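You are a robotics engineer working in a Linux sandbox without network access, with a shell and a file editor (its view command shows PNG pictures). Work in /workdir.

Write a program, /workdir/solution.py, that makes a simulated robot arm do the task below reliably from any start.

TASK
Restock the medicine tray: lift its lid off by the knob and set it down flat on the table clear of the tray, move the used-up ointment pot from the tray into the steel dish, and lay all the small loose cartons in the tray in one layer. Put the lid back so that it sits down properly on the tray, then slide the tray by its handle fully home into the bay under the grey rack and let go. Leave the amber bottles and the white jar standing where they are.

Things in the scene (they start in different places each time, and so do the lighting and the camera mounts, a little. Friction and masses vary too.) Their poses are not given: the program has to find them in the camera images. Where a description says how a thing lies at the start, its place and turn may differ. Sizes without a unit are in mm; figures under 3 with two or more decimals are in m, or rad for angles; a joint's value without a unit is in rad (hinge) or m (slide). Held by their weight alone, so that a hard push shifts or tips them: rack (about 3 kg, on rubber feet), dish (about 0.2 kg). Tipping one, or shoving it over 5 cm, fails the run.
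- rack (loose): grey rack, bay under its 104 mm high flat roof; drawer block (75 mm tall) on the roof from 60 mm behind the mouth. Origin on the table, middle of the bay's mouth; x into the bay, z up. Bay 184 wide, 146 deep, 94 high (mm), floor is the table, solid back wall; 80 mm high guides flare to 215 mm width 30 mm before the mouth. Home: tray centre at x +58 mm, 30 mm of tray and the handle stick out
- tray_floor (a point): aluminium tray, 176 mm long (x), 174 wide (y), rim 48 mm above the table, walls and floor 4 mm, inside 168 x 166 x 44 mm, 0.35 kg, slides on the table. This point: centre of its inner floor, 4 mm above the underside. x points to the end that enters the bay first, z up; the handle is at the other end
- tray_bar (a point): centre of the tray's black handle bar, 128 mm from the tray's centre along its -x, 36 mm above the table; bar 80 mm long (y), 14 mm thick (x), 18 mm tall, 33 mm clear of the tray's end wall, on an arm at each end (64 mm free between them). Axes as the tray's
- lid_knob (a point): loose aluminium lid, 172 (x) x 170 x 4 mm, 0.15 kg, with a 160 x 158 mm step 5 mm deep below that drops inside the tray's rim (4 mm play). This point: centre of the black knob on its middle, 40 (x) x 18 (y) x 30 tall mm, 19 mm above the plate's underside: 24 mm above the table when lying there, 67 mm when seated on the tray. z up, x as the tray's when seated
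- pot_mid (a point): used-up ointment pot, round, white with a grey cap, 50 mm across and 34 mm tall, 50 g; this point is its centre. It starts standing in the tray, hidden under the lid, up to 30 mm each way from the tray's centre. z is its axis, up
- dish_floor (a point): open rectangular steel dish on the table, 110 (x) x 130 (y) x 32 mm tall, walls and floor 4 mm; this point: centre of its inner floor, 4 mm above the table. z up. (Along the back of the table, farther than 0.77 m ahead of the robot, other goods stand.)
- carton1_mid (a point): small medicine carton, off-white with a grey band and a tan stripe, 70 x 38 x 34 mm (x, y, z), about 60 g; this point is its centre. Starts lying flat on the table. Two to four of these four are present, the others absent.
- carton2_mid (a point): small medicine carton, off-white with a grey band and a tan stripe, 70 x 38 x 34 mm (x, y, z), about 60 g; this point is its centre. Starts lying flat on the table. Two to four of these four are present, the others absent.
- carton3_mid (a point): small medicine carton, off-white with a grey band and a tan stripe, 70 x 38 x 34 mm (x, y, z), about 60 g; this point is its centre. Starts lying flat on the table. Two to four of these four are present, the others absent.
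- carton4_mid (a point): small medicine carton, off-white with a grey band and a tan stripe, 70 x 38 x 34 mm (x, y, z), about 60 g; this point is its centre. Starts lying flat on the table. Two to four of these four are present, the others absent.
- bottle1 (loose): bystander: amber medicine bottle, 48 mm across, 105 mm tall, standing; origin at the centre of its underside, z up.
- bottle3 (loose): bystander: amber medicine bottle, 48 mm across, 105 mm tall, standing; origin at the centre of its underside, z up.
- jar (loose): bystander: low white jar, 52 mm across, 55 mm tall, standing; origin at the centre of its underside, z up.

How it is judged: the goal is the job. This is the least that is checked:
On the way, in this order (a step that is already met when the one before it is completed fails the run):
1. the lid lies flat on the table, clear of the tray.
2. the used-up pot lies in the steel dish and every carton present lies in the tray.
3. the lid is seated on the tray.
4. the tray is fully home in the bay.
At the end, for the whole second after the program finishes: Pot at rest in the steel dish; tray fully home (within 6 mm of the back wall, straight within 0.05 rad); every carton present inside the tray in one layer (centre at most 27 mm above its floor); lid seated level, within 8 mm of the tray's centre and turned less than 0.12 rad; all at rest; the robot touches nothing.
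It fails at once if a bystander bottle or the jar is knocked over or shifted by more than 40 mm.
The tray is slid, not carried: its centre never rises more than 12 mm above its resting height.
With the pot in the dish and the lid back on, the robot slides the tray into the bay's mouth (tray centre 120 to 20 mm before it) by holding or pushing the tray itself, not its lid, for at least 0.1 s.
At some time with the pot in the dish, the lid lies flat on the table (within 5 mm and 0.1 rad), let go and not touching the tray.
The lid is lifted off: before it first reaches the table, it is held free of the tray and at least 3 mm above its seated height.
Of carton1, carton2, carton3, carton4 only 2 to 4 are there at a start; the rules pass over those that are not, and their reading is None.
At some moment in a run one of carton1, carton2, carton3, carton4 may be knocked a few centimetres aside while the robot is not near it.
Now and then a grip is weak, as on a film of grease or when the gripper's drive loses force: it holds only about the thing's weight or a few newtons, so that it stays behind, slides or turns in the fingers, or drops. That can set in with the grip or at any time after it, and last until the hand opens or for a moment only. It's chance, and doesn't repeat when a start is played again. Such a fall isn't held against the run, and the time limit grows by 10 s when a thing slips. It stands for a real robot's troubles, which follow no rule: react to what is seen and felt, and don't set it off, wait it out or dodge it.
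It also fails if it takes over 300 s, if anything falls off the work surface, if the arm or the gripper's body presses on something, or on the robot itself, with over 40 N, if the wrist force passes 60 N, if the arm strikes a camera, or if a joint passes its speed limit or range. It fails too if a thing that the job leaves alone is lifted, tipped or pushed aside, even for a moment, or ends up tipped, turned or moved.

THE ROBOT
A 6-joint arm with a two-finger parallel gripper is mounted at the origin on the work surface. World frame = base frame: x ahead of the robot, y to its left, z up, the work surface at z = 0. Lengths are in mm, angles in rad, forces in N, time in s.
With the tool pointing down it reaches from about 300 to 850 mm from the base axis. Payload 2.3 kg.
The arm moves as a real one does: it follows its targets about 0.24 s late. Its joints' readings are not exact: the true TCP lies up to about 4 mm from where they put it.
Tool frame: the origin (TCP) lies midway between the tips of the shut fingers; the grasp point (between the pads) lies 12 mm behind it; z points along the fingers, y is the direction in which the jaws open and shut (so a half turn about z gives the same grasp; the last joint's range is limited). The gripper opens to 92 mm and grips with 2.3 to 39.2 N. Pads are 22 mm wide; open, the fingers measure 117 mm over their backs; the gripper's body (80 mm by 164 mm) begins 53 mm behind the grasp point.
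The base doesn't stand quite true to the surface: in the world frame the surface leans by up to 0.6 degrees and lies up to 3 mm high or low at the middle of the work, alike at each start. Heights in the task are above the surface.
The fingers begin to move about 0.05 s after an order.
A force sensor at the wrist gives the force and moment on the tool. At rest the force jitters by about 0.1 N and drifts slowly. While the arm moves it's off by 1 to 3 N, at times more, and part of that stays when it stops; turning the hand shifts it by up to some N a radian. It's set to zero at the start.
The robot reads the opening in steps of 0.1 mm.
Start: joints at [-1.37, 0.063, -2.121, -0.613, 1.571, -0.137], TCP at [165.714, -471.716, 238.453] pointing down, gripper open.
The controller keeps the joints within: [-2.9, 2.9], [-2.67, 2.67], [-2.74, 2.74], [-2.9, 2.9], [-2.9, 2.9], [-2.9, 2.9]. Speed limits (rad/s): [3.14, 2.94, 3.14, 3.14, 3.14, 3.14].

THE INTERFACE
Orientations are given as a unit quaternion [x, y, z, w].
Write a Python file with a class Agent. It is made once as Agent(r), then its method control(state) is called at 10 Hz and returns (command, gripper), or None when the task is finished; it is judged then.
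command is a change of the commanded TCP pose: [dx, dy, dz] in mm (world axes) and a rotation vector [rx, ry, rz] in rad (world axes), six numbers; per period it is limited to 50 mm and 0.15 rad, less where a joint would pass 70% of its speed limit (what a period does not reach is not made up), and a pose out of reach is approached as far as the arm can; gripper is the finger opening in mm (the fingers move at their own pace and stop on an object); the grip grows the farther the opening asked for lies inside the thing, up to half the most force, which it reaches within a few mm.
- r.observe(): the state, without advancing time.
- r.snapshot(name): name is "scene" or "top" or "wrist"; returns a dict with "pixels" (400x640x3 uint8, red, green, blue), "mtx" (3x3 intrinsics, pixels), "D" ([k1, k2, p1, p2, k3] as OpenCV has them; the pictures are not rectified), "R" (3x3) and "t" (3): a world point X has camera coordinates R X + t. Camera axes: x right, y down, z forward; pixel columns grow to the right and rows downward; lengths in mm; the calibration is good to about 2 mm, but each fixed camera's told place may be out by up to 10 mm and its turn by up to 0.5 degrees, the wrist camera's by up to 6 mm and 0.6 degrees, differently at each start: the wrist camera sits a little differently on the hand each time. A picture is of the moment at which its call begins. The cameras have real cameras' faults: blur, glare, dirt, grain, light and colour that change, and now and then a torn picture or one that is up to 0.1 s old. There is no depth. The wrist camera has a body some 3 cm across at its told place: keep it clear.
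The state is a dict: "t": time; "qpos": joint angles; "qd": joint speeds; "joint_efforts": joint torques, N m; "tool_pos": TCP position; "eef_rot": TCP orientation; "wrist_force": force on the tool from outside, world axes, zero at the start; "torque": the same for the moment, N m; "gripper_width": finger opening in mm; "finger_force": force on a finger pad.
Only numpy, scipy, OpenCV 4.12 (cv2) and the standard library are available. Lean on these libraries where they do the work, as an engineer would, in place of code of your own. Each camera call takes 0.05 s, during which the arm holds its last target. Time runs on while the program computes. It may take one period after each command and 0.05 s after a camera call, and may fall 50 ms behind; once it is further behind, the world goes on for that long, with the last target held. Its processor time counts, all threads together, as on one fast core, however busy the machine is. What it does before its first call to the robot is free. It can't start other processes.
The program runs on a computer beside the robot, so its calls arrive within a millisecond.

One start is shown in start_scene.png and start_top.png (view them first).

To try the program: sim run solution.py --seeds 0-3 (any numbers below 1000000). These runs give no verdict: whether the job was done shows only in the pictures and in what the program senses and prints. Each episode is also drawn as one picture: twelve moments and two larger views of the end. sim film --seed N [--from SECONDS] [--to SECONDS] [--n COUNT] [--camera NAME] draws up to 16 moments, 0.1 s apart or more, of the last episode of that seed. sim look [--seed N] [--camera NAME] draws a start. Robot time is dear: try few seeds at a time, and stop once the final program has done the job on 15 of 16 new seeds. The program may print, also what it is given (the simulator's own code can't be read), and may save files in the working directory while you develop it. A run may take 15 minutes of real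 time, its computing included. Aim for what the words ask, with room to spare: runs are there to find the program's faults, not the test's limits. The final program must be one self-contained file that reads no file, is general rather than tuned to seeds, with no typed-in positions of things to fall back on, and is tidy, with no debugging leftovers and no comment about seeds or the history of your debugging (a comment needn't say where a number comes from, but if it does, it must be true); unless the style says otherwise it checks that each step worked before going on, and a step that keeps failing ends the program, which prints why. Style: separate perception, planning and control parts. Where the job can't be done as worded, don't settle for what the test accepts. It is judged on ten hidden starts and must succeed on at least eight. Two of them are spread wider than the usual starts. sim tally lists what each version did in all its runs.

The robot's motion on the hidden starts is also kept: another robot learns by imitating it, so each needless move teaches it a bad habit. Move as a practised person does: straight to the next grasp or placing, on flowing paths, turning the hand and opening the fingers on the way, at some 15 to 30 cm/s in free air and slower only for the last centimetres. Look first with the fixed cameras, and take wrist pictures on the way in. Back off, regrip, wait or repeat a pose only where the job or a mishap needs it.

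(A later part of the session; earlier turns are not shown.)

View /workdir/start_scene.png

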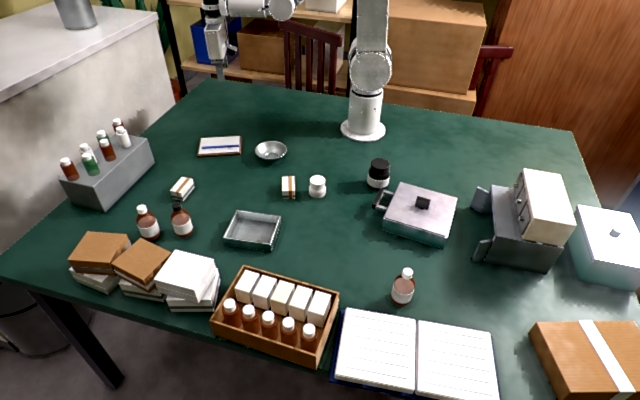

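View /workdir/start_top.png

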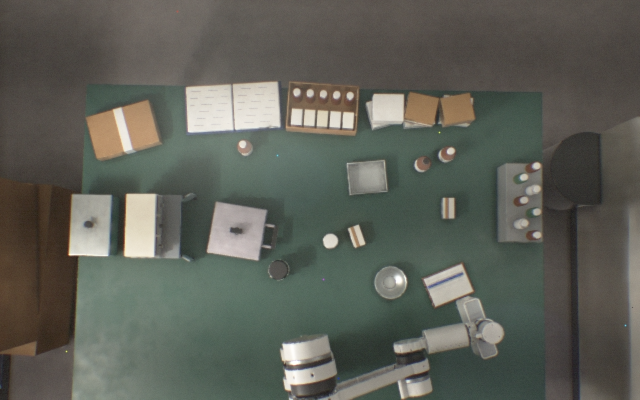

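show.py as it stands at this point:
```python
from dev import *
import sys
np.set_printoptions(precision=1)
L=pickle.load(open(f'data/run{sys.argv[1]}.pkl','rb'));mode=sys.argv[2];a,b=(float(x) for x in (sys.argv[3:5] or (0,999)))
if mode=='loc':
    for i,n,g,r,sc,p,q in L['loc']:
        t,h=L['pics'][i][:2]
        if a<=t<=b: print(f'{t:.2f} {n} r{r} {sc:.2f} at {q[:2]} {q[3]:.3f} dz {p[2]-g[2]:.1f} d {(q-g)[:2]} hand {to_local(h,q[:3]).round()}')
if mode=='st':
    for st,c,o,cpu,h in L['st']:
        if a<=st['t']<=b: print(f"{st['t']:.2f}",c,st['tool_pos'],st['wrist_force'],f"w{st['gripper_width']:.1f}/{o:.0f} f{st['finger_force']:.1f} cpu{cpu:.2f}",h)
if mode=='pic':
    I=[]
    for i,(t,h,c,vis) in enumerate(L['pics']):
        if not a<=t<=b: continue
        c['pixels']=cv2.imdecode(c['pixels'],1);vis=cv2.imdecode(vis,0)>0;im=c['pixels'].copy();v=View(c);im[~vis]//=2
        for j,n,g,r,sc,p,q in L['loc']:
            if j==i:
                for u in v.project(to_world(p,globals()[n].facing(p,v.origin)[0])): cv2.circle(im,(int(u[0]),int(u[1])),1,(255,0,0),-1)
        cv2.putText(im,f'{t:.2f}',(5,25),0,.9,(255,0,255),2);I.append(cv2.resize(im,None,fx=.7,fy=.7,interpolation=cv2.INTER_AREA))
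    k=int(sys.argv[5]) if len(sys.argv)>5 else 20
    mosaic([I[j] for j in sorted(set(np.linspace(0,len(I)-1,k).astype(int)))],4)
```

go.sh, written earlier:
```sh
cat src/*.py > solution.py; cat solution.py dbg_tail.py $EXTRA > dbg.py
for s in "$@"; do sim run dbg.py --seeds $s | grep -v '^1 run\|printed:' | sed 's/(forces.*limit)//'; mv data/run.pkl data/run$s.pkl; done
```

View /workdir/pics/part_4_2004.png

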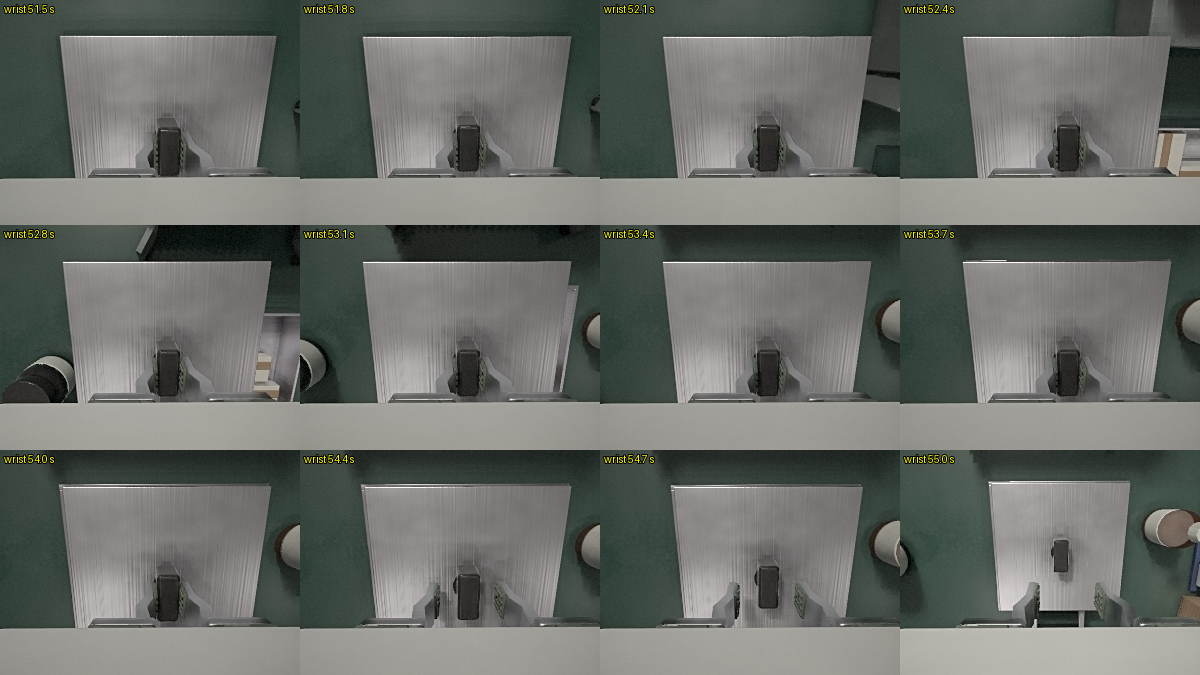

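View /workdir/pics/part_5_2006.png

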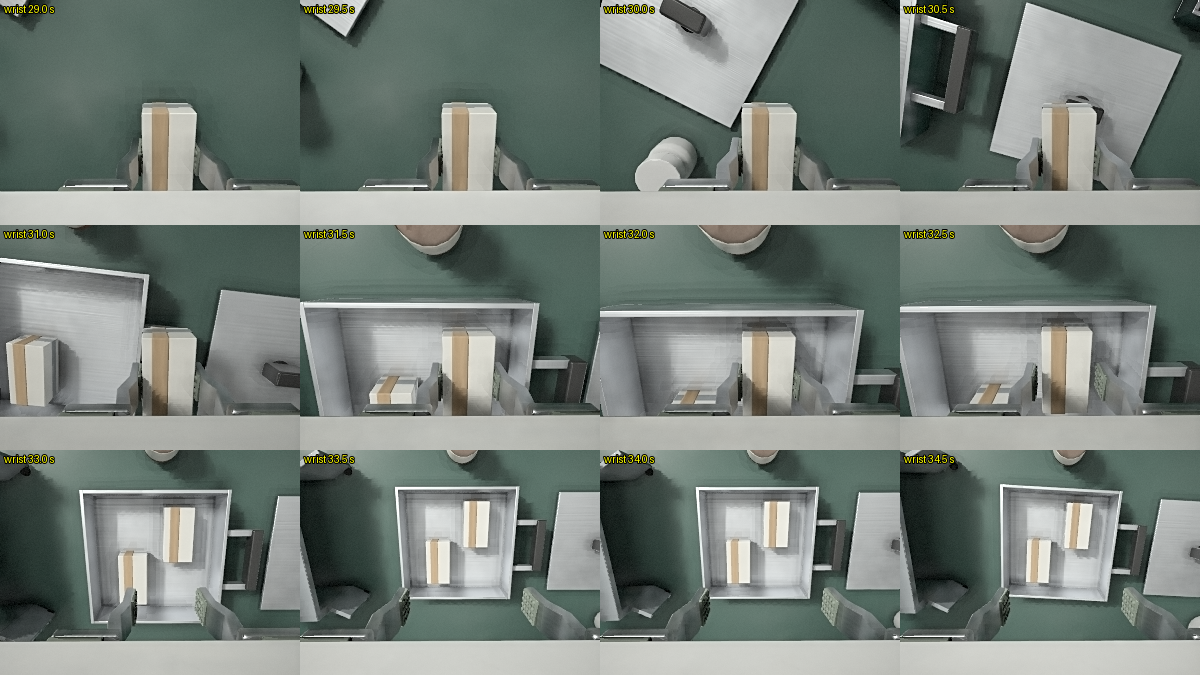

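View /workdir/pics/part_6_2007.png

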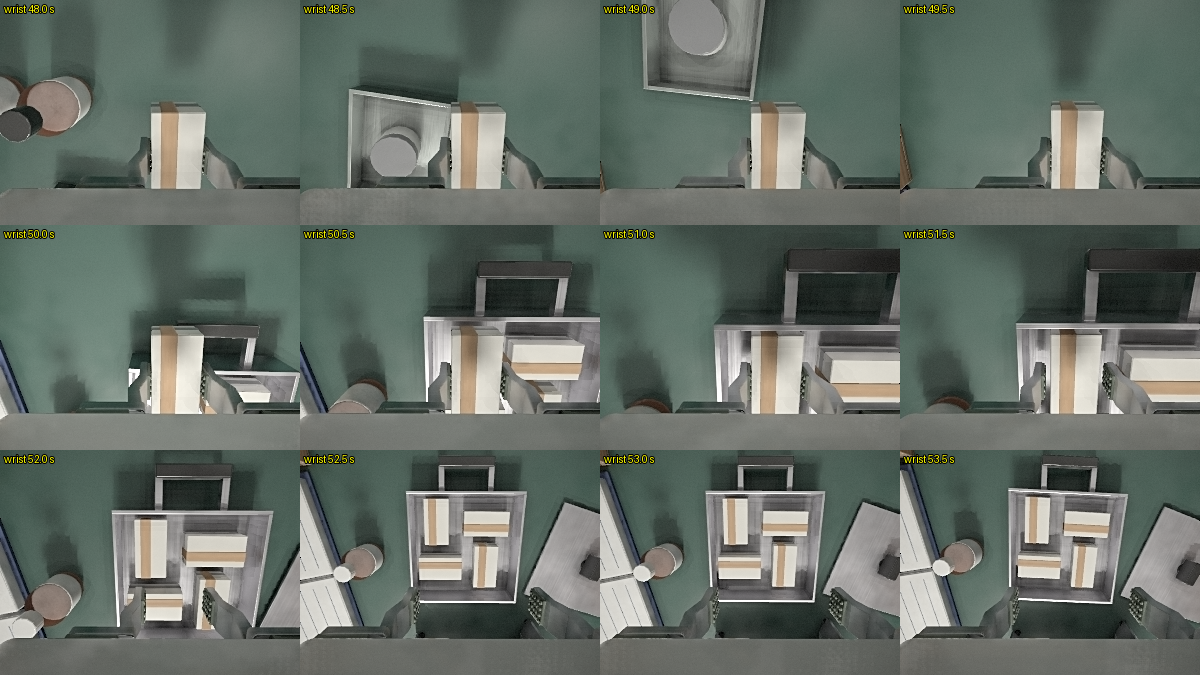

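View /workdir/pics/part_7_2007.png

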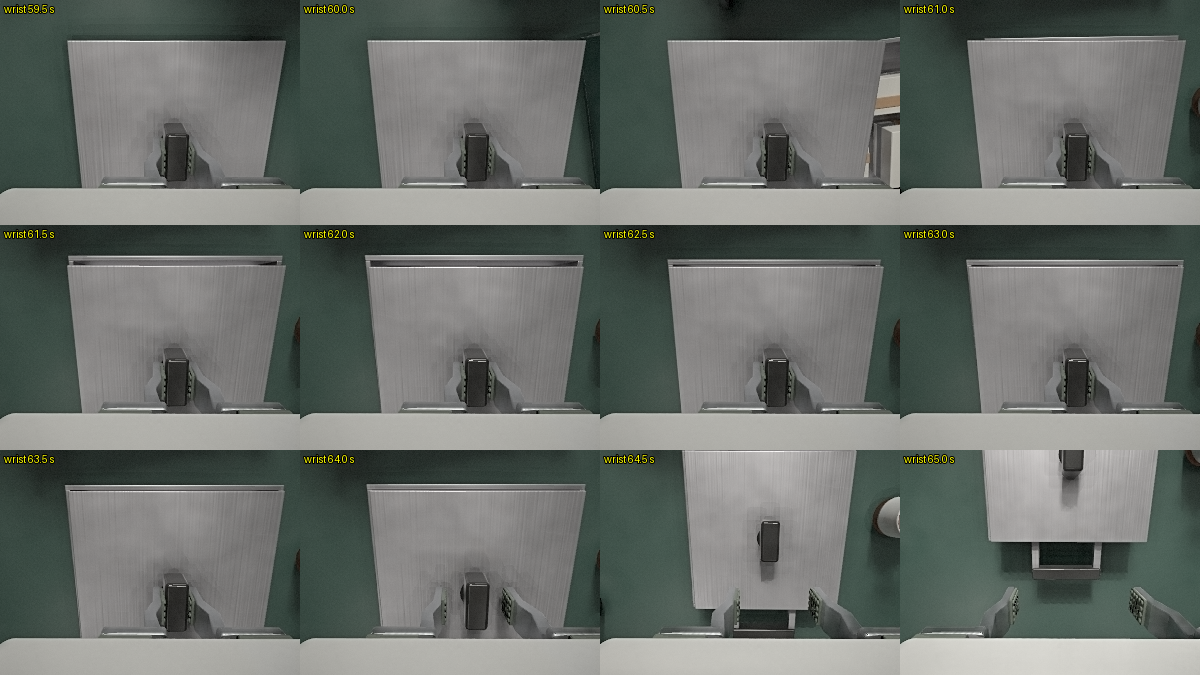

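```bash
cd /workdir && sh go.sh 2004 2007; python3 show.py 2004 st 50 55.5; python3 show.py 2004 loc 49 70
```

```text
seed 2004: ran (64.44 s, 0.54 s of it while the program computed)
  peaks : {'wrist_N': 11.69, 'joint_speed': 0.36}
    26.3 s: the grip on the carton is failing; gripping it again.
    27.2 s: the grip on the carton is failing; gripping it again.
    Done: the tray is restocked and home.
    packed [array([-34.29,  36.6 ,  -0.  ]), array([42.71, 36.34,  0.  ]), array([-34.74, -34.49,  -1.57]), array([ 37.26, -35.41,  -1.57])] lid [ 1.48  0.41 43.   -0.01] tray [54.98 -0.56 -0.44 -0.  ]
seed 2004 drawn, picture: /workdir/pics/film_73_2004.png
seed 2007: ran (68.97 s, 0.57 s of it while the program computed)
  peaks : {'wrist_N': 14.43, 'joint_speed': 0.33}
    MOVED False [ 531.13 -487.63    6.08   -1.42] [ 538.19 -556.41    6.68   -1.42]
    58.5 s: the lid has caught on the rim; easing it in.
    Done: the tray is restocked and home.
    packed [array([-35.32,  38.01,  -1.59]), array([36.5 , 38.12,  3.14]), array([ 36.92, -34.24,   1.57]), array([-36.55, -39.67,  -3.14])] lid [ 1.04  0.4  42.97  0.  ] tray [55.92 -0.79 -0.44 -0.  ]
seed 2007 drawn, picture: /workdir/pics/film_74_2007.png
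50.04 [454.3 250.4 131.2   0.9] [525.1 230.7 132.2] [-0.   1.  -0.9] w46.0/46 f0.0 cpu0.00 None
50.14 [433.  256.8 131.2   1.1] [503.7 236.9 132.6] [-0.1 -0.5  0. ] w46.0/46 f0.0 cpu0.00 None
50.24 [411.8 263.1 131.2   1.2] [482.3 243.2 132.8] [-2.1  0.3 -0.3] w46.0/46 f0.0 cpu0.00 None
50.34 [390.5 269.4 131.2   1.3] [461.1 249.6 132.9] [-1.7  1.1 -1.5] w46.0/46 f0.0 cpu0.00 None
50.44 [369.3 275.7 131.2   1.4] [439.8 255.9 132.9] [-1.7  1.4 -1. ] w46.0/46 f0.0 cpu0.00 None
50.54 [349.4 281.6 131.1   1.5] [418.5 262.3 132.9] [-1.5  0.9 -0.4] w46.0/46 f0.0 cpu0.00 None
50.64 [335.3 285.8 128.    1.6] [397.2 268.6 132.8] [-0.8 -2.1 -0.5] w46.0/46 f0.0 cpu0.00 None
50.74 [328.8 287.7 115.9   1.6] [376.4 274.8 132.8] [-3.   0.  -0.6] w46.0/46 f0.0 cpu0.00 None
50.84 [327.8 288.   99.9   1.6] [358.1 280.4 132.3] [-0.8 -0.8 -0. ] w46.0/46 f0.0 cpu0.03 None
50.99 [328.3 285.1  84.1   1.6] [339.8 286.  125.7] [-1.6 -0.8 -0.5] w46.0/46 f0.0 cpu0.04 None
51.14 [328.4 284.2  73.1   1.6] [332.5 288.  112.6] [-1.8 -0.  -0. ] w46.0/46 f0.0 cpu0.00 None
51.24 [328.4 284.2  65.    1.6] [331.1 287.9 102.3] [-1.7 -0.7  0.3] w46.0/46 f0.0 cpu0.00 None
51.34 [328.4 284.2  51.8   1.6] [329.9 287.1  90.3] [-2.3  0.2 -0.6] w46.0/46 f0.0 cpu0.00 None
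51.44 [328.4 284.2  37.8   1.6] [329.  286.2  78.7] [-2.1 -0.3 -0.3] w46.0/46 f0.0 cpu0.00 None
51.54 [328.4 284.2  25.4   1.6] [329.4 286.1  68.6] [-0.8 -0.1 -0.6] w46.0/46 f0.0 cpu0.00 None
51.64 [328.4 284.2  18.7   1.6] [329.8 286.3  57. ] [-1.5  0.  -0.4] w46.0/46 f0.0 cpu0.00 None
51.74 [328.4 284.2  16.2   1.6] [328.9 285.6  43.4] [-1.2 -0.8 -1. ] w46.0/46 f0.0 cpu0.00 None
51.84 [328.4 284.2  16.2   1.6] [327.5 284.7  31. ] [-1.7 -1.1 -0.4] w46.0/46 f0.0 cpu0.00 None
51.94 [328.4 284.2  16.2   1.6] [327.1 284.4  23. ] [-1.3 -0.6 -0.2] w46.0/46 f0.0 cpu0.00 None
52.04 [328.4 284.2  16.2   1.6] [327.6 284.5  19.4] [-1.2 -0.1 -0.6] w46.0/46 f0.0 cpu0.00 None
52.14 [328.4 284.2  16.2   1.6] [328.4 284.6  18.6] [-1.4 -0.6 -0.2] w46.0/4 f0.0 cpu0.00 None
52.24 [328.4 284.2  16.2   1.6] [328.9 284.7  18.3] [-1.5 -0.4 -0.2] w43.2/4 f0.0 cpu0.00 None
52.34 [328.4 284.2  16.2   1.6] [328.9 284.5  17.8] [-1.5 -0.5  0.2] w31.8/4 f0.0 cpu0.00 None
52.44 [328.4 284.2  16.2   1.6] [328.7 284.4  17.2] [-3.7  0.7  0.8] w18.9/4 f0.9 cpu0.00 None
52.54 [328.4 284.2  16.2   1.6] [328.9 284.4  17.1] [-2.3 -1.   4. ] w17.9/4 f19.6 cpu0.00 None
52.64 [328.4 284.2  17.4   1.6] [329.  284.4  17.1] [-2.6 -1.3  6. ] w17.9/4 f19.6 cpu0.01 lid
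52.74 [328.4 284.2  25.3   1.6] [329.  284.5  17.1] [-2.6 -0.9  5.8] w17.9/4 f19.6 cpu0.00 lid
52.84 [328.4 284.2  43.    1.6] [328.9 284.4  17.1] [-1.4 -0.3  0.1] w17.9/4 f19.6 cpu0.00 lid
52.94 [328.5 284.2  68.1   1.6] [328.2 283.9  18.3] [-1.5 -0.1 -2.6] w17.9/4 f19.6 cpu0.00 lid
53.04 [331.5 282.8  95.    1.6] [327.6 283.6  25.7] [-1.   0.2 -3. ] w17.9/4 f19.6 cpu0.00 lid
53.14 [342.1 277.8 119.    1.6] [327.7 283.5  40.7] [-1.3 -0.  -2.9] w17.9/4 f19.6 cpu0.00 lid
53.24 [361.2 268.7 134.6   1.6] [329.  283.2  62.4] [-2.2 -0.3 -2.3] w17.9/4 f19.6 cpu0.00 lid
53.34 [385.1 257.4 140.8   1.6] [334.  281.7  87.1] [-1.7  0.6 -2. ] w17.9/4 f19.6 cpu0.00 lid
53.44 [409.5 245.8 141.4   1.6] [345.5 278.  110.7] [-2.1  1.6 -1.5] w17.9/4 f19.6 cpu0.00 lid
53.54 [433.9 234.3 141.4   1.6] [362.5 270.9 128. ] [-1.8  1.2 -1.8] w17.9/4 f19.6 cpu0.00 lid
53.64 [458.3 222.7 141.4   1.6] [382.8 261.2 137.1] [-1.2 -0.5 -1.8] w17.9/4 f19.6 cpu0.00 lid
53.74 [482.7 211.2 141.4   1.6] [404.8 250.1 140.6] [-0.8  0.4 -2.6] w17.9/4 f19.6 cpu0.00 lid
53.84 [507.1 199.6 137.7   1.6] [427.8 238.6 141.6] [-0.8 -0.5 -1.7] w17.9/4 f19.6 cpu0.00 lid
53.94 [531.5 188.1 125.    1.6] [451.6 227.  141.8] [-0.2 -0.2 -2.1] w17.9/4 f19.6 cpu0.00 lid
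54.04 [554.5 177.2 109.1   1.6] [476.1 215.6 141.4] [-1.6  0.3 -2.3] w17.9/4 f19.6 cpu0.02 lid
54.19 [570.9 169.4  93.2   1.6] [511.2 199.3 134.4] [-2.2 -0.2 -2.1] w17.9/4 f19.6 cpu0.00 lid
54.29 [578.6 165.8  82.2   1.6] [529.  189.8 124.7] [-2.5 -1.3 -1.8] w17.9/4 f19.6 cpu0.00 lid
54.39 [579.9 165.2  79.8   1.6] [547.6 181.  112.7] [-1.6 -1.1 -2.4] w17.9/4 f19.6 cpu0.00 lid
54.49 [579.9 165.2  76.8   1.6] [562.5 173.6  98.8] [-0.5 -0.6 -1.4] w17.9/4 f19.6 cpu0.00 lid
54.59 [579.9 165.2  71.4   1.6] [570.9 168.7  87.4] [-1.4 -0.5 -2.3] w17.9/4 f19.6 cpu0.00 lid
54.69 [579.9 165.2  69.2   1.6] [575.2 166.5  81.8] [-1.4 -0.4 -1.9] w17.9/4 f19.6 cpu0.00 lid
54.79 [579.9 165.2  67.    1.6] [577.9 165.9  78.9] [-1.1 -0.2 -1.7] w17.9/4 f19.6 cpu0.00 lid
54.89 [579.9 165.2  64.8   1.6] [579.  165.7  75.1] [-1.  -0.  -1.9] w17.9/4 f19.6 cpu0.00 lid
54.99 [579.9 165.2  62.7   1.6] [579.3 165.5  71.3] [-1.4 -0.8 -2.3] w17.9/4 f19.6 cpu0.00 lid
55.09 [579.9 165.2  62.6   1.6] [579.5 165.3  68.4] [-1.3 -0.4 -2.4] w17.9/4 f19.6 cpu0.00 lid
55.19 [579.9 165.2  62.6   1.6] [579.8 165.2  66. ] [-1.2  0.3 -2.6] w17.9/4 f19.6 cpu0.00 lid
55.29 [579.9 165.2  62.6   1.6] [579.8 165.1  64.2] [-1.4 -0.  -2.6] w17.9/4 f19.6 cpu0.00 lid
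55.39 [579.9 165.2  62.6   1.6] [579.8 165.1  63.4] [-1.7 -0.4 -2.1] w17.9/46 f19.6 cpu0.00 None
55.49 [579.9 165.2  62.6   1.6] [580.1 165.1  63.4] [-1.7 -0.1 -0.6] w20.8/46 f0.0 cpu0.00 None
50.84 LID r24 0.61 at [327.3 284.1] 1.652 dz 5.5 d [-0.5 -3.9] hand [   1.   31. -133.]
50.99 LID r24 0.73 at [328.4 284.2] 1.642 dz 3.1 d [ 0.7 -3.8] hand [  -2.   11. -127.]
54.04 LID r0 0.84 at [476.4 215.6] 1.629 dz -0.3 d [0.2 0.2] hand [ -0.  -0. -18.]
55.59 LID r0 0.86 at [580.  165.1] 1.618 dz -0.5 d [0.1 0.1] hand [  0.   0. -20.]
56.64 CLOSED_TRAY r24 0.61 at [580.  166.3] 1.630 dz 0.3 d [0.1 1.3] hand [  96.    1. -115.]
56.79 CLOSED_TRAY r24 0.65 at [580.1 163.6] 1.627 dz 0.6 d [ 0.2 -1.4] hand [ 116.    1. -115.]
58.14 TRAY_END r30 0.68 at [580.5 166.7] 1.619 dz 1.3 d [-0.2  3.1] hand [131.  -0. -30.]
58.29 TRAY_END r30 0.70 at [580.6 166.7] 1.620 dz 1.3 d [-0.4  3.1] hand [131.   0. -30.]
58.44 TRAY_END r30 0.68 at [579.3 171.3] 1.613 dz 1.3 d [-0.1  3.1] hand [131.  -0. -30.]
58.59 TRAY_END r30 0.68 at [576.1 178.6] 1.610 dz 1.4 d [ 1.3 -0.1] hand [128.  -1. -30.]
58.74 TRAY_END r30 0.72 at [571.  193.7] 1.604 dz -0.5 d [1.  1.9] hand [130.  -1. -30.]
58.89 TRAY_END r30 0.69 at [566.2 209.1] 1.603 dz 1.3 d [-0.1  3.1] hand [131.   0. -30.]
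59.04 TRAY_END r30 0.70 at [563.7 223.7] 1.602 dz 1.3 d [-0.2  3. ] hand [131.   0. -30.]
59.19 TRAY_END r30 0.69 at [561.3 239. ] 1.602 dz 1.4 d [-0.2  3.1] hand [131.   0. -30.]
59.34 TRAY_END r30 0.71 at [560.6 254.4] 1.602 dz 1.4 d [-0.1  3.1] hand [131.   0. -30.]
59.49 TRAY_END r30 0.70 at [560.  269.5] 1.602 dz 1.4 d [-0.1  3.1] hand [131.   0. -30.]
59.64 TRAY_END r30 0.71 at [559.3 284.5] 1.602 dz 1.4 d [-0.1  3.1] hand [131.   0. -30.]
59.79 TRAY_END r30 0.70 at [558.9 295.5] 1.601 dz 1.5 d [ 0.1 -1. ] hand [127.  -0. -30.]
59.94 TRAY_END r30 0.71 at [558.1 314.6] 1.602 dz 1.5 d [-0.1  3.1] hand [131.  -0. -30.]
60.09 TRAY_END r30 0.71 at [557.5 329.6] 1.601 dz 1.5 d [-0.1  3.1] hand [131.  -0. -30.]
60.24 TRAY_END r30 0.67 at [556.9 344.7] 1.601 dz 1.7 d [-0.1  3.2] hand [131.   0. -30.]
60.39 TRAY_END r30 0.67 at [556.2 359.8] 1.602 dz 1.8 d [-0.2  3.2] hand [131.   0. -30.]
60.54 TRAY_END r30 0.65 at [555.6 374.8] 1.601 dz 1.8 d [-0.2  3.2] hand [131.   0. -30.]
60.69 TRAY_END r30 0.64 at [555.  388.4] 1.601 dz 1.8 d [-0.1  3.2] hand [131.   0. -30.]
60.84 TRAY_END r30 0.63 at [554.7 395.3] 1.601 dz 1.9 d [0.  1.3] hand [129.  -0. -30.]
63.09 RACK_MOUTH r14 0.70 at [555.8 349.3] 1.609 dz 0.8 d [-0.4  3. ] hand [  74.    1. -122.]
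63.09 HANDLE r14 0.71 at [554.3 405.3] 1.606 dz -0.6 d [0.1 1.1] hand [ 130.   -0. -122.]
```

```bash
cd /workdir && python3 show.py 2007 loc 0 70 | grep -v "TRAY_END\|CARTON"; python3 show.py 2007 loc 60 70 | head -8; python3 show.py 2007 st 55 61;  python3 show.py 2007 pic 3 13 16; grep -n "class WristMount" -A110 solution.py
```

View /workdir/m.png

```text
4.12 LID r24 0.77 at [569.3 247.5] 1.442 dz 7.2 d [ 7.1 -7. ] hand [ 107.  -12. -191.]
4.27 LID r24 0.69 at [570.1 254.9] 1.446 dz 6.7 d [8.  0.4] hand [  74.  -18. -175.]
4.42 LID r24 0.75 at [570.4 255.8] 1.453 dz 6.2 d [8.2 1.3] hand [  45.  -19. -157.]
4.57 LID r12 0.75 at [570.2 255.3] 1.450 dz 5.3 d [-0.2 -0.5] hand [  22.  -15. -141.]
4.72 LID r12 0.79 at [569.8 253.3] 1.446 dz 5.3 d [-0.4 -2. ] hand [   7.  -10. -125.]
7.37 LID r0 0.91 at [437.9 288.7] 1.263 dz 0.7 d [ 0.  -1.2] hand [ -1.  -0. -18.]
8.92 LID r0 0.87 at [353.5 311.5] 1.146 dz 1.2 d [ 0.4 -1.8] hand [ -2.  -1. -20.]
10.17 POT r40 0.43 at [553.4 278.9] 0.000 dz -0.8 d [-16.8  25.7] hand [  30.  -56. -123.]
10.17 OPEN_TRAY r12 0.57 at [569.6 251.6] 1.439 dz 1.9 d [-0.6 -1.6] hand [  13.  -83. -127.]
10.32 POT r40 0.41 at [553.8 278.7] 0.000 dz -3.6 d [-16.4  25.5] hand [  23.  -20. -124.]
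10.32 OPEN_TRAY r12 0.49 at [569.6 251.7] 1.440 dz 1.1 d [-0.7 -1.5] hand [   7.  -47. -128.]
10.47 POT r40 0.47 at [547.2 280. ] -0.000 dz 1.0 d [-23.   26.7] hand [  16.   10. -123.]
10.47 OPEN_TRAY r12 0.54 at [571.2 250.9] 1.442 dz 2.5 d [ 1.  -2.4] hand [   2.  -25. -127.]
10.62 POT r40 0.76 at [548.9 279.7] 1.450 dz -0.9 d [ 1.7 -0.3] hand [  14.   22. -116.]
10.62 OPEN_TRAY r12 0.69 at [568.8 251.5] 1.449 dz 2.5 d [-1.4 -1.8] hand [  -1.   -9. -120.]
10.77 POT r12 0.85 at [548.8 279.6] 1.450 dz -0.6 d [-0.1 -0.1] hand [  13.   27. -102.]
10.77 OPEN_TRAY r12 0.78 at [568.1 245.5] 1.451 dz 1.9 d [-2.2 -7.8] hand [  -8.   -6. -106.]
10.92 POT r12 0.84 at [548.7 279.6] 1.450 dz -0.0 d [-0.1 -0.1] hand [ 10.  26. -87.]
10.92 OPEN_TRAY r12 0.69 at [569.4 255.6] 1.450 dz 2.0 d [-0.9  2.3] hand [ -1.  -4. -91.]
11.07 POT r12 0.59 at [548.7 279.1] 1.450 dz 1.9 d [ 0.  -0.5] hand [  6.  15. -74.]
11.07 OPEN_TRAY r12 0.56 at [571.1 247.8] 1.453 dz -0.7 d [ 0.9 -5.5] hand [-11. -20. -78.]
11.22 POT r12 0.66 at [548.7 279.4] 1.450 dz 0.1 d [-0.   0.3] hand [  2.   6. -68.]
11.22 OPEN_TRAY r12 0.61 at [569.5 256.1] 1.451 dz 2.1 d [-0.7  2.9] hand [ -8. -24. -72.]
14.42 POT r0 0.85 at [ 622.  -113.6] 0.987 dz -0.1 d [-0.1  0.2] hand [ -1.   0. -13.]
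16.12 POT r0 0.77 at [ 639.2 -214.5] 0.870 dz -1.2 d [-0.3 -0. ] hand [ -1.   0. -14.]
54.32 LID r24 0.74 at [354.7 311.7] 1.135 dz 2.7 d [1.2 0.2] hand [  -6.   21. -134.]
54.47 LID r24 0.85 at [354.1 311.9] 1.145 dz 2.7 d [0.6 0.4] hand [  -2.   10. -131.]
57.12 LID r0 0.88 at [450.1 288.1] 1.286 dz 1.2 d [ 0.8 -0.6] hand [ -1.  -1. -18.]
60.17 LID r0 0.84 at [569.2 252.7] 1.449 dz 1.7 d [0.8 0.1] hand [ -0.  -1. -19.]
61.22 CLOSED_TRAY r24 0.70 at [569.  249.4] 1.447 dz 2.4 d [ 1.1 -3.2] hand [  92.   -1. -115.]
61.37 CLOSED_TRAY r24 0.72 at [569.3 251.7] 1.448 dz 2.6 d [ 1.4 -0.8] hand [ 116.   -1. -116.]
67.62 RACK_MOUTH r14 0.76 at [566.6 449.2] 1.610 dz 1.8 d [ 0.4 -0.6] hand [  73.    1. -122.]
67.62 HANDLE r14 0.84 at [566.7 505.4] 1.601 dz 1.0 d [1.6 0.2] hand [ 129.   -2. -122.]
60.17 LID r0 0.84 at [569.2 252.7] 1.449 dz 1.7 d [0.8 0.1] hand [ -0.  -1. -19.]
61.22 CLOSED_TRAY r24 0.70 at [569.  249.4] 1.447 dz 2.4 d [ 1.1 -3.2] hand [  92.   -1. -115.]
61.37 CLOSED_TRAY r24 0.72 at [569.3 251.7] 1.448 dz 2.6 d [ 1.4 -0.8] hand [ 116.   -1. -116.]
62.72 TRAY_END r30 0.79 at [569.2 251.5] 1.451 dz 1.1 d [-0.5 -0.2] hand [128.   0. -30.]
62.87 TRAY_END r30 0.81 at [569.8 251.8] 1.453 dz 1.2 d [-0.3 -0.2] hand [128.   0. -30.]
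63.02 TRAY_END r30 0.79 at [570.6 256.5] 1.472 dz 1.1 d [-0.3 -0.2] hand [128.   0. -30.]
63.17 TRAY_END r30 0.79 at [571.6 267.3] 1.505 dz 1.3 d [-0.3 -0.1] hand [128.   0. -30.]
63.32 TRAY_END r30 0.79 at [572.3 280.7] 1.541 dz 1.3 d [-0.3 -0.1] hand [128.   0. -30.]
55.02 [354.1 311.9  25.1   1.1] [355.7 312.7  71.4] [ 0.3 -2.2 -0.5] w46.0/46 f0.0 cpu0.00 None
55.12 [354.1 311.9  18.5   1.1] [355.7 312.7  57.3] [-0.1 -1.4 -0.2] w46.0/46 f0.0 cpu0.00 None
55.22 [354.1 311.9  16.    1.1] [355.  312.3  43.3] [-0.4 -0.6  0.7] w46.0/46 f0.0 cpu0.00 None
55.32 [354.1 311.9  16.    1.1] [353.8 311.5  31. ] [-0.  -1.2 -0.9] w46.0/46 f0.0 cpu0.00 None
55.42 [354.1 311.9  16.    1.1] [353.4 311.3  23. ] [-0.1 -1.3  0.1] w46.0/46 f0.0 cpu0.00 None
55.52 [354.1 311.9  16.    1.1] [353.9 311.6  19.5] [-0.3 -1.6 -0.9] w46.0/46 f0.0 cpu0.00 None
55.62 [354.1 311.9  16.    1.1] [354.4 311.9  18.6] [-0.2 -1.3 -0.3] w46.0/4 f0.0 cpu0.00 None
55.72 [354.1 311.9  16.    1.1] [354.6 312.1  18.2] [-0.4 -1.1 -0.1] w43.2/4 f0.0 cpu0.00 None
55.82 [354.1 311.9  16.    1.1] [354.6 312.   17.6] [-0.  -1.5 -0.4] w31.8/4 f0.0 cpu0.00 None
55.92 [354.1 311.9  16.    1.1] [354.4 311.9  17. ] [-0.3 -1.1  0. ] w18.9/4 f0.0 cpu0.00 None
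56.02 [354.1 311.9  16.    1.1] [354.6 312.   17. ] [-0.9 -1.8  3.8] w17.9/4 f19.6 cpu0.00 None
56.12 [354.1 311.9  17.6   1.1] [354.7 312.   17. ] [-1.  -1.9  5.1] w17.9/4 f19.6 cpu0.01 lid
56.22 [354.1 311.9  27.    1.1] [354.7 312.   17. ] [-1.3 -2.   6. ] w17.9/4 f19.6 cpu0.00 lid
56.32 [355.3 311.6  45.1   1.1] [354.6 312.   17. ] [ 0.1 -1.1  0.1] w17.9/4 f19.6 cpu0.00 lid
56.42 [363.  309.6  65.4   1.2] [353.8 311.5  18.6] [ 0.4 -1.2 -2.9] w17.9/4 f19.6 cpu0.00 lid
56.52 [380.  305.1  79.3   1.2] [353.5 311.3  26.9] [-1.  -1.2 -2.8] w17.9/4 f19.6 cpu0.00 lid
56.62 [404.3 298.8  83.9   1.2] [355.7 310.8  41.6] [-0.7 -1.8 -1.9] w17.9/4 f19.6 cpu0.00 lid
56.72 [430.5 292.1  84.1   1.3] [364.1 309.3  58.7] [-1.  -0.3 -1.3] w17.9/4 f19.6 cpu0.00 lid
56.82 [456.6 285.3  84.1   1.3] [380.3 306.5  73.2] [-0.  -1.2 -1.7] w17.9/4 f19.6 cpu0.00 lid
56.92 [482.7 278.5  84.1   1.3] [401.3 301.8  80.8] [-0.7 -1.3 -1. ] w17.9/4 f19.6 cpu0.00 lid
57.02 [508.9 271.7  84.1   1.4] [424.7 295.7  83.7] [-0.   0.1 -1.8] w17.9/4 f19.6 cpu0.00 lid
57.12 [534.5 265.1  84.1   1.4] [449.4 289.1  84.4] [-1.  -1.1 -1.3] w17.9/4 f19.6 cpu0.02 lid
57.27 [555.  259.7  84.1   1.4] [486.  279.6  84.9] [ 1.7 -1.1 -2.3] w17.9/4 f19.6 cpu0.00 lid
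57.37 [566.3 256.8  83.8   1.4] [505.9 273.9  84.6] [ 0.2 -1.1 -2.2] w17.9/4 f19.6 cpu0.00 lid
57.47 [569.5 256.   79.4   1.5] [526.7 268.4  84.7] [-0.7 -0.5 -2.8] w17.9/4 f19.6 cpu0.00 lid
57.57 [569.5 256.   78.1   1.5] [545.7 263.7  85. ] [ 0.2 -0.  -0.7] w17.9/4 f19.6 cpu0.00 lid
57.67 [569.5 256.   71.6   1.5] [558.4 260.4  84.1] [-0.  -1.3 -1.5] w17.9/4 f19.6 cpu0.00 lid
57.77 [569.5 256.   69.2   1.5] [564.1 258.1  81.2] [ 0.7 -0.8 -2.1] w17.9/4 f19.6 cpu0.00 lid
57.87 [569.5 256.   67.    1.5] [565.9 256.8  77. ] [-0.4 -1.6 -2.3] w17.9/4 f19.6 cpu0.00 lid
57.97 [569.5 256.   64.8   1.5] [567.1 256.3  73. ] [ 0.1 -1.1 -3.5] w17.9/4 f19.6 cpu0.00 lid
58.07 [569.5 256.   62.6   1.5] [568.  256.1  69.9] [ 0.  -0.9 -2. ] w17.9/4 f19.6 cpu0.00 lid
58.17 [569.5 256.   61.9   1.5] [568.7 256.   67.7] [-0.  -1.6 -1.6] w17.9/4 f19.6 cpu0.00 lid
58.27 [569.5 256.   61.9   1.5] [569.2 256.   65.8] [-0.2 -1.5  0.6] w17.9/4 f19.6 cpu0.00 lid
58.37 [569.5 256.   61.9   1.5] [570.  256.1  64.7] [-0.3 -1.7  1. ] w17.9/4 f19.6 cpu0.00 lid
58.47 [570.1 256.1  67.2   1.5] [570.1 256.1  63.7] [-0.7 -2.   4.6] w17.9/4 f19.6 cpu0.00 lid
58.57 [570.1 256.1  67.2   1.5] [570.4 256.2  63.7] [-1.1 -1.9  5. ] w17.9/4 f19.6 cpu0.00 lid
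58.67 [569.  254.   67.2   1.5] [570.1 256.1  63.8] [ 0.5 -1.1  0.5] w17.9/4 f19.6 cpu0.00 lid
58.77 [568.5 253.   67.2   1.5] [569.5 255.9  64.7] [ 0.1 -1.2 -2.2] w17.9/4 f19.6 cpu0.00 lid
58.87 [568.5 253.   67.2   1.5] [570.  255.5  66.6] [ 0.4 -1.2 -1.7] w17.9/4 f19.6 cpu0.00 lid
58.97 [568.5 253.   67.2   1.5] [569.8 254.4  67.4] [-0.1 -0.9 -1.9] w17.9/4 f19.6 cpu0.00 lid
59.07 [568.5 253.   66.1   1.5] [568.7 253.3  67. ] [-0.  -1.3 -2.1] w17.9/4 f19.6 cpu0.00 lid
59.17 [568.5 253.   64.9   1.5] [568.2 252.9  66.8] [ 0.2 -1.1 -2.4] w17.9/4 f19.6 cpu0.00 lid
59.27 [568.5 253.   63.7   1.5] [568.6 252.9  67.1] [ 0.1 -1.3 -2.2] w17.9/4 f19.6 cpu0.00 lid
59.37 [568.5 253.   62.5   1.5] [568.9 253.   67.2] [ 0.3 -0.9 -2.1] w17.9/4 f19.6 cpu0.00 lid
59.47 [568.5 253.   61.9   1.5] [568.8 252.9  66.1] [ 0.4 -0.9 -1.8] w17.9/4 f19.6 cpu0.00 lid
59.57 [568.5 253.   61.9   1.5] [568.6 252.8  64.4] [ 0.4 -1.5 -2.6] w17.9/4 f19.6 cpu0.00 lid
59.67 [568.5 253.   61.9   1.5] [568.6 252.8  63.2] [ 0.2 -1.2 -0.3] w17.9/4 f19.6 cpu0.00 lid
59.77 [568.5 253.   61.9   1.5] [568.8 252.8  62.9] [-0.3 -1.1  1.5] w17.9/4 f19.6 cpu0.00 lid
59.87 [568.5 253.   61.9   1.5] [568.8 252.8  62.8] [-0.4 -1.1  1.3] w17.9/4 f19.6 cpu0.00 lid
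59.97 [568.5 253.   61.9   1.5] [568.8 252.8  62.6] [-0.  -1.1  1.1] w17.9/46 f19.6 cpu0.00 None
60.07 [568.5 253.   61.9   1.5] [568.7 252.9  62.4] [ 0.3 -0.9  0. ] w20.8/46 f0.0 cpu0.00 None
60.17 [568.5 253.   63.6   1.5] [568.6 252.8  62.1] [ 0.1 -1.3 -0.1] w32.1/46 f0.0 cpu0.03 None
60.32 [568.5 253.   73.6   1.5] [568.6 252.8  62.1] [ 0.1 -1.4  0. ] w45.1/46 f0.0 cpu0.00 None
60.42 [568.3 251.7  91.1   1.5] [568.6 252.8  62.2] [ 0.4 -1.4 -0.2] w45.9/46 f0.0 cpu0.00 None
60.52 [567.4 243.9 107.2   1.5] [567.7 252.5  64.3] [ 0.6 -1.  -1.2] w46.0/46 f0.0 cpu0.00 None
60.62 [565.2 226.4 114.6   1.5] [567.3 251.9  73.3] [-0.  -1.6 -1.1] w46.0/46 f0.0 cpu0.00 None
60.72 [562.1 201.5 115.3   1.5] [568.5 249.5  88.9] [0.2 0.3 0.3] w46.0/46 f0.0 cpu0.00 None
60.82 [558.7 174.7 115.3   1.5] [569.2 241.8 104.2] [-0.2 -0.2 -0.4] w46.0/92 f0.0 cpu0.00 None
60.92 [555.6 150.2 115.3   1.5] [567.9 226.4 113.1] [-0.1 -1.6  0.1] w48.9/92 f0.0 cpu0.00 None
341:class WristMount:
342-    """Corrects the wrist camera's told pose from where the fingers show in its pictures."""
343-
344-    def __init__(self):
345-        self.fits = []
346-        self.error = np.zeros(6)        # shift and rotation vector, in camera axes
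347-
348-    def learn(self, shot, state):
349-        """Use one picture taken with the fingers wide open."""
350-        view = View(shot)
351-        tool = Rotation.from_quat(state["eef_rot"]).as_matrix()
352-        if not self.fits:
353-            self.told = view.R @ tool, view.R @ state["tool_pos"] + view.t
354-        view.R, view.t = np.eye(3), np.zeros(3)
355-
356-        def place(error, points):
357-            turn = cv2.Rodrigues(error[3:])[0]
358-            return (points @ self.told[0].T + self.told[1]) @ turn.T + error[:3]
359-
360-        uv = view.project(place(np.zeros(6), FINGERS.points))
361-        along = view.project(place(np.zeros(6), FINGERS.points + FINGERS.tangents)) - uv
362-        along /= np.linalg.norm(along, axis=1, keepdims=True)
363-        shifts = np.mgrid[-8:8.1:1, -8:8.1:1, -6:6.1:3].reshape(3, -1).T
364-        uv = view.project(place(np.zeros(6), FINGERS.points[::3]) + shifts[:, None])
365-        gu = sample(cv2.Sobel(view.smooth, -1, 1, 0, scale=1 / 8), uv)
366-        gv = sample(cv2.Sobel(view.smooth, -1, 0, 1, scale=1 / 8), uv)
367-        power = (gu * gu + gv * gv).sum(2)
368-        crossing = ((gu * along[::3, 1:] - gv * along[::3, :1]) ** 2).sum(2)
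369-        scores = ((2 * crossing - power) / (power + view.faint ** 2)).mean(1)
370-        start = np.r_[shifts[scores.argmax()], 0, 0, 0]
371-        error, _, _ = fit_edges(view, FINGERS.points, FINGERS.tangents, place, start,
372-                                [5, 5, 5, 0.002, 0.002, 0.01], (3, 2, 2))
373-        self.fits.append(error)
374-        self.error = np.median(self.fits, axis=0)
375-
376-    def view(self, shot, opening):
377-        """The corrected view, with the hand masked out; `hand` is its pose at that moment."""
378-        view = View(shot)
379-        ahead = view.R.T @ self.told[0][:, 0]
380-        view.hand = np.r_[view.R.T @ (self.told[1] - view.t), np.arctan2(ahead[1], ahead[0])]
381-        turn = cv2.Rodrigues(self.error[3:])[0]
382-        world = turn @ view.R, turn @ view.t + self.error[:3]
383-        view.R, view.t = turn @ self.told[0], turn @ self.told[1] + self.error[:3]
384-        for side in (-1, 1):
385-            view.hide(np.array([(x, side * (opening / 2 + y), z)
386-                                for w, ys, z in ((11, (-1, 10), 0), (12, (0, 15), -45), (13, (3, 17), -65))
387-                                for x in (-w, w) for y in ys]))
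388-        view.visible[int(view.project(np.array([18.0, 0, -73]))[1]):] = 0
389-        view.R, view.t = world
390-        return view
391-
392-
393-class Survey:
394-    """Finds things anywhere in the working area with the two fixed cameras."""
395-
396-    CENTRE, EXTENT, CELL = np.array([430.0, 0, 0]), (370, 720), 4.0
397-
398-    def __init__(self, top, scene):
399-        self.views = top, scene
400-
401-    def renew(self, *pictures):
402-        """Go on with newer pictures (top, and maybe scene), keeping the alignment."""
403-        fresh = [View(dict(mtx=v.K, D=v.D, R=v.R, t=v.t), p) for v, p in zip(self.views, pictures)]
404-        self.views = (*fresh, *self.views[len(fresh):])
405-
406-    def candidates(self, shape, count):
407-        found = []
408-        for view in self.views:
409-            for match in search(view, shape, self.CENTRE, self.EXTENT, yaw_range(shape), self.CELL, count):
410-                if match.pose[0] < GOODS_X and all(apart(match.pose, p) > 20 for p in found):
411-                    found.append(match.pose)
412-        return found
413-
414-    def confirm(self, shape, pose, turn=0.08):
415-        """One match in each view near a pose."""
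416-        yaws = yaw_range(shape, pose[3], turn)
417-        pair = []
418-        for view in self.views:
419-            rough = search(view, shape, pose[:3], 24, yaws, 3.0)[0]
420-            pair.append(rough._replace(pose=refine(view, shape, rough.pose, radii=(2, 2)).pose))
421-        return pair
422-
423-    def best(self, shape, poses):
424-        return max((self.confirm(shape, p) for p in poses), key=lambda pair: merged(pair).score)
425-
426-    def tray(self):
427-        return self.best(CLOSED_TRAY, [compose(p, [0, 0, 0, k * PI / 2])
428-                                       for p in self.candidates(TRAY_OUTLINE, 1) for k in range(4)])
429-
430-    def rack(self):
431-        return self.best(RACK, [compose(p, offset) for p in self.candidates(DRAWER_TOP, 2)
432-                                for offset in ([-107, 0, 0, 0], [107, 0, 0, PI])])
433-
434-    def dish(self):
435-        return self.best(DISH_OUTLINE, self.candidates(DISH_OUTLINE, 3))
436-
437-    def align(self, pair, pose):
438-        """Shift each view so that the thing it matched lies at the given pose."""
439-        for view, match in zip(self.views, pair):
440-            if match.score > 0.5:
441-                view.t = view.t + view.R[:, :2] @ (match.pose - pose)[:2]
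442-
443-    def cartons(self, thorough=True):
444-        """The cartons in the top view, and in the scene view where glare hides them from above."""
445-        top, scene = self.views
446-        found = self.striped(top, 0.6, 17)
447-        for pose in self.striped(scene, 0.65, 25) if thorough else []:
448-            around = top.colour(to_world(pose, circle(55, 0)))
449-            if np.median(around) > 225 and all(apart(pose, p) > 50 for p in found):
450-                found.append(pose)
451-        return found
```

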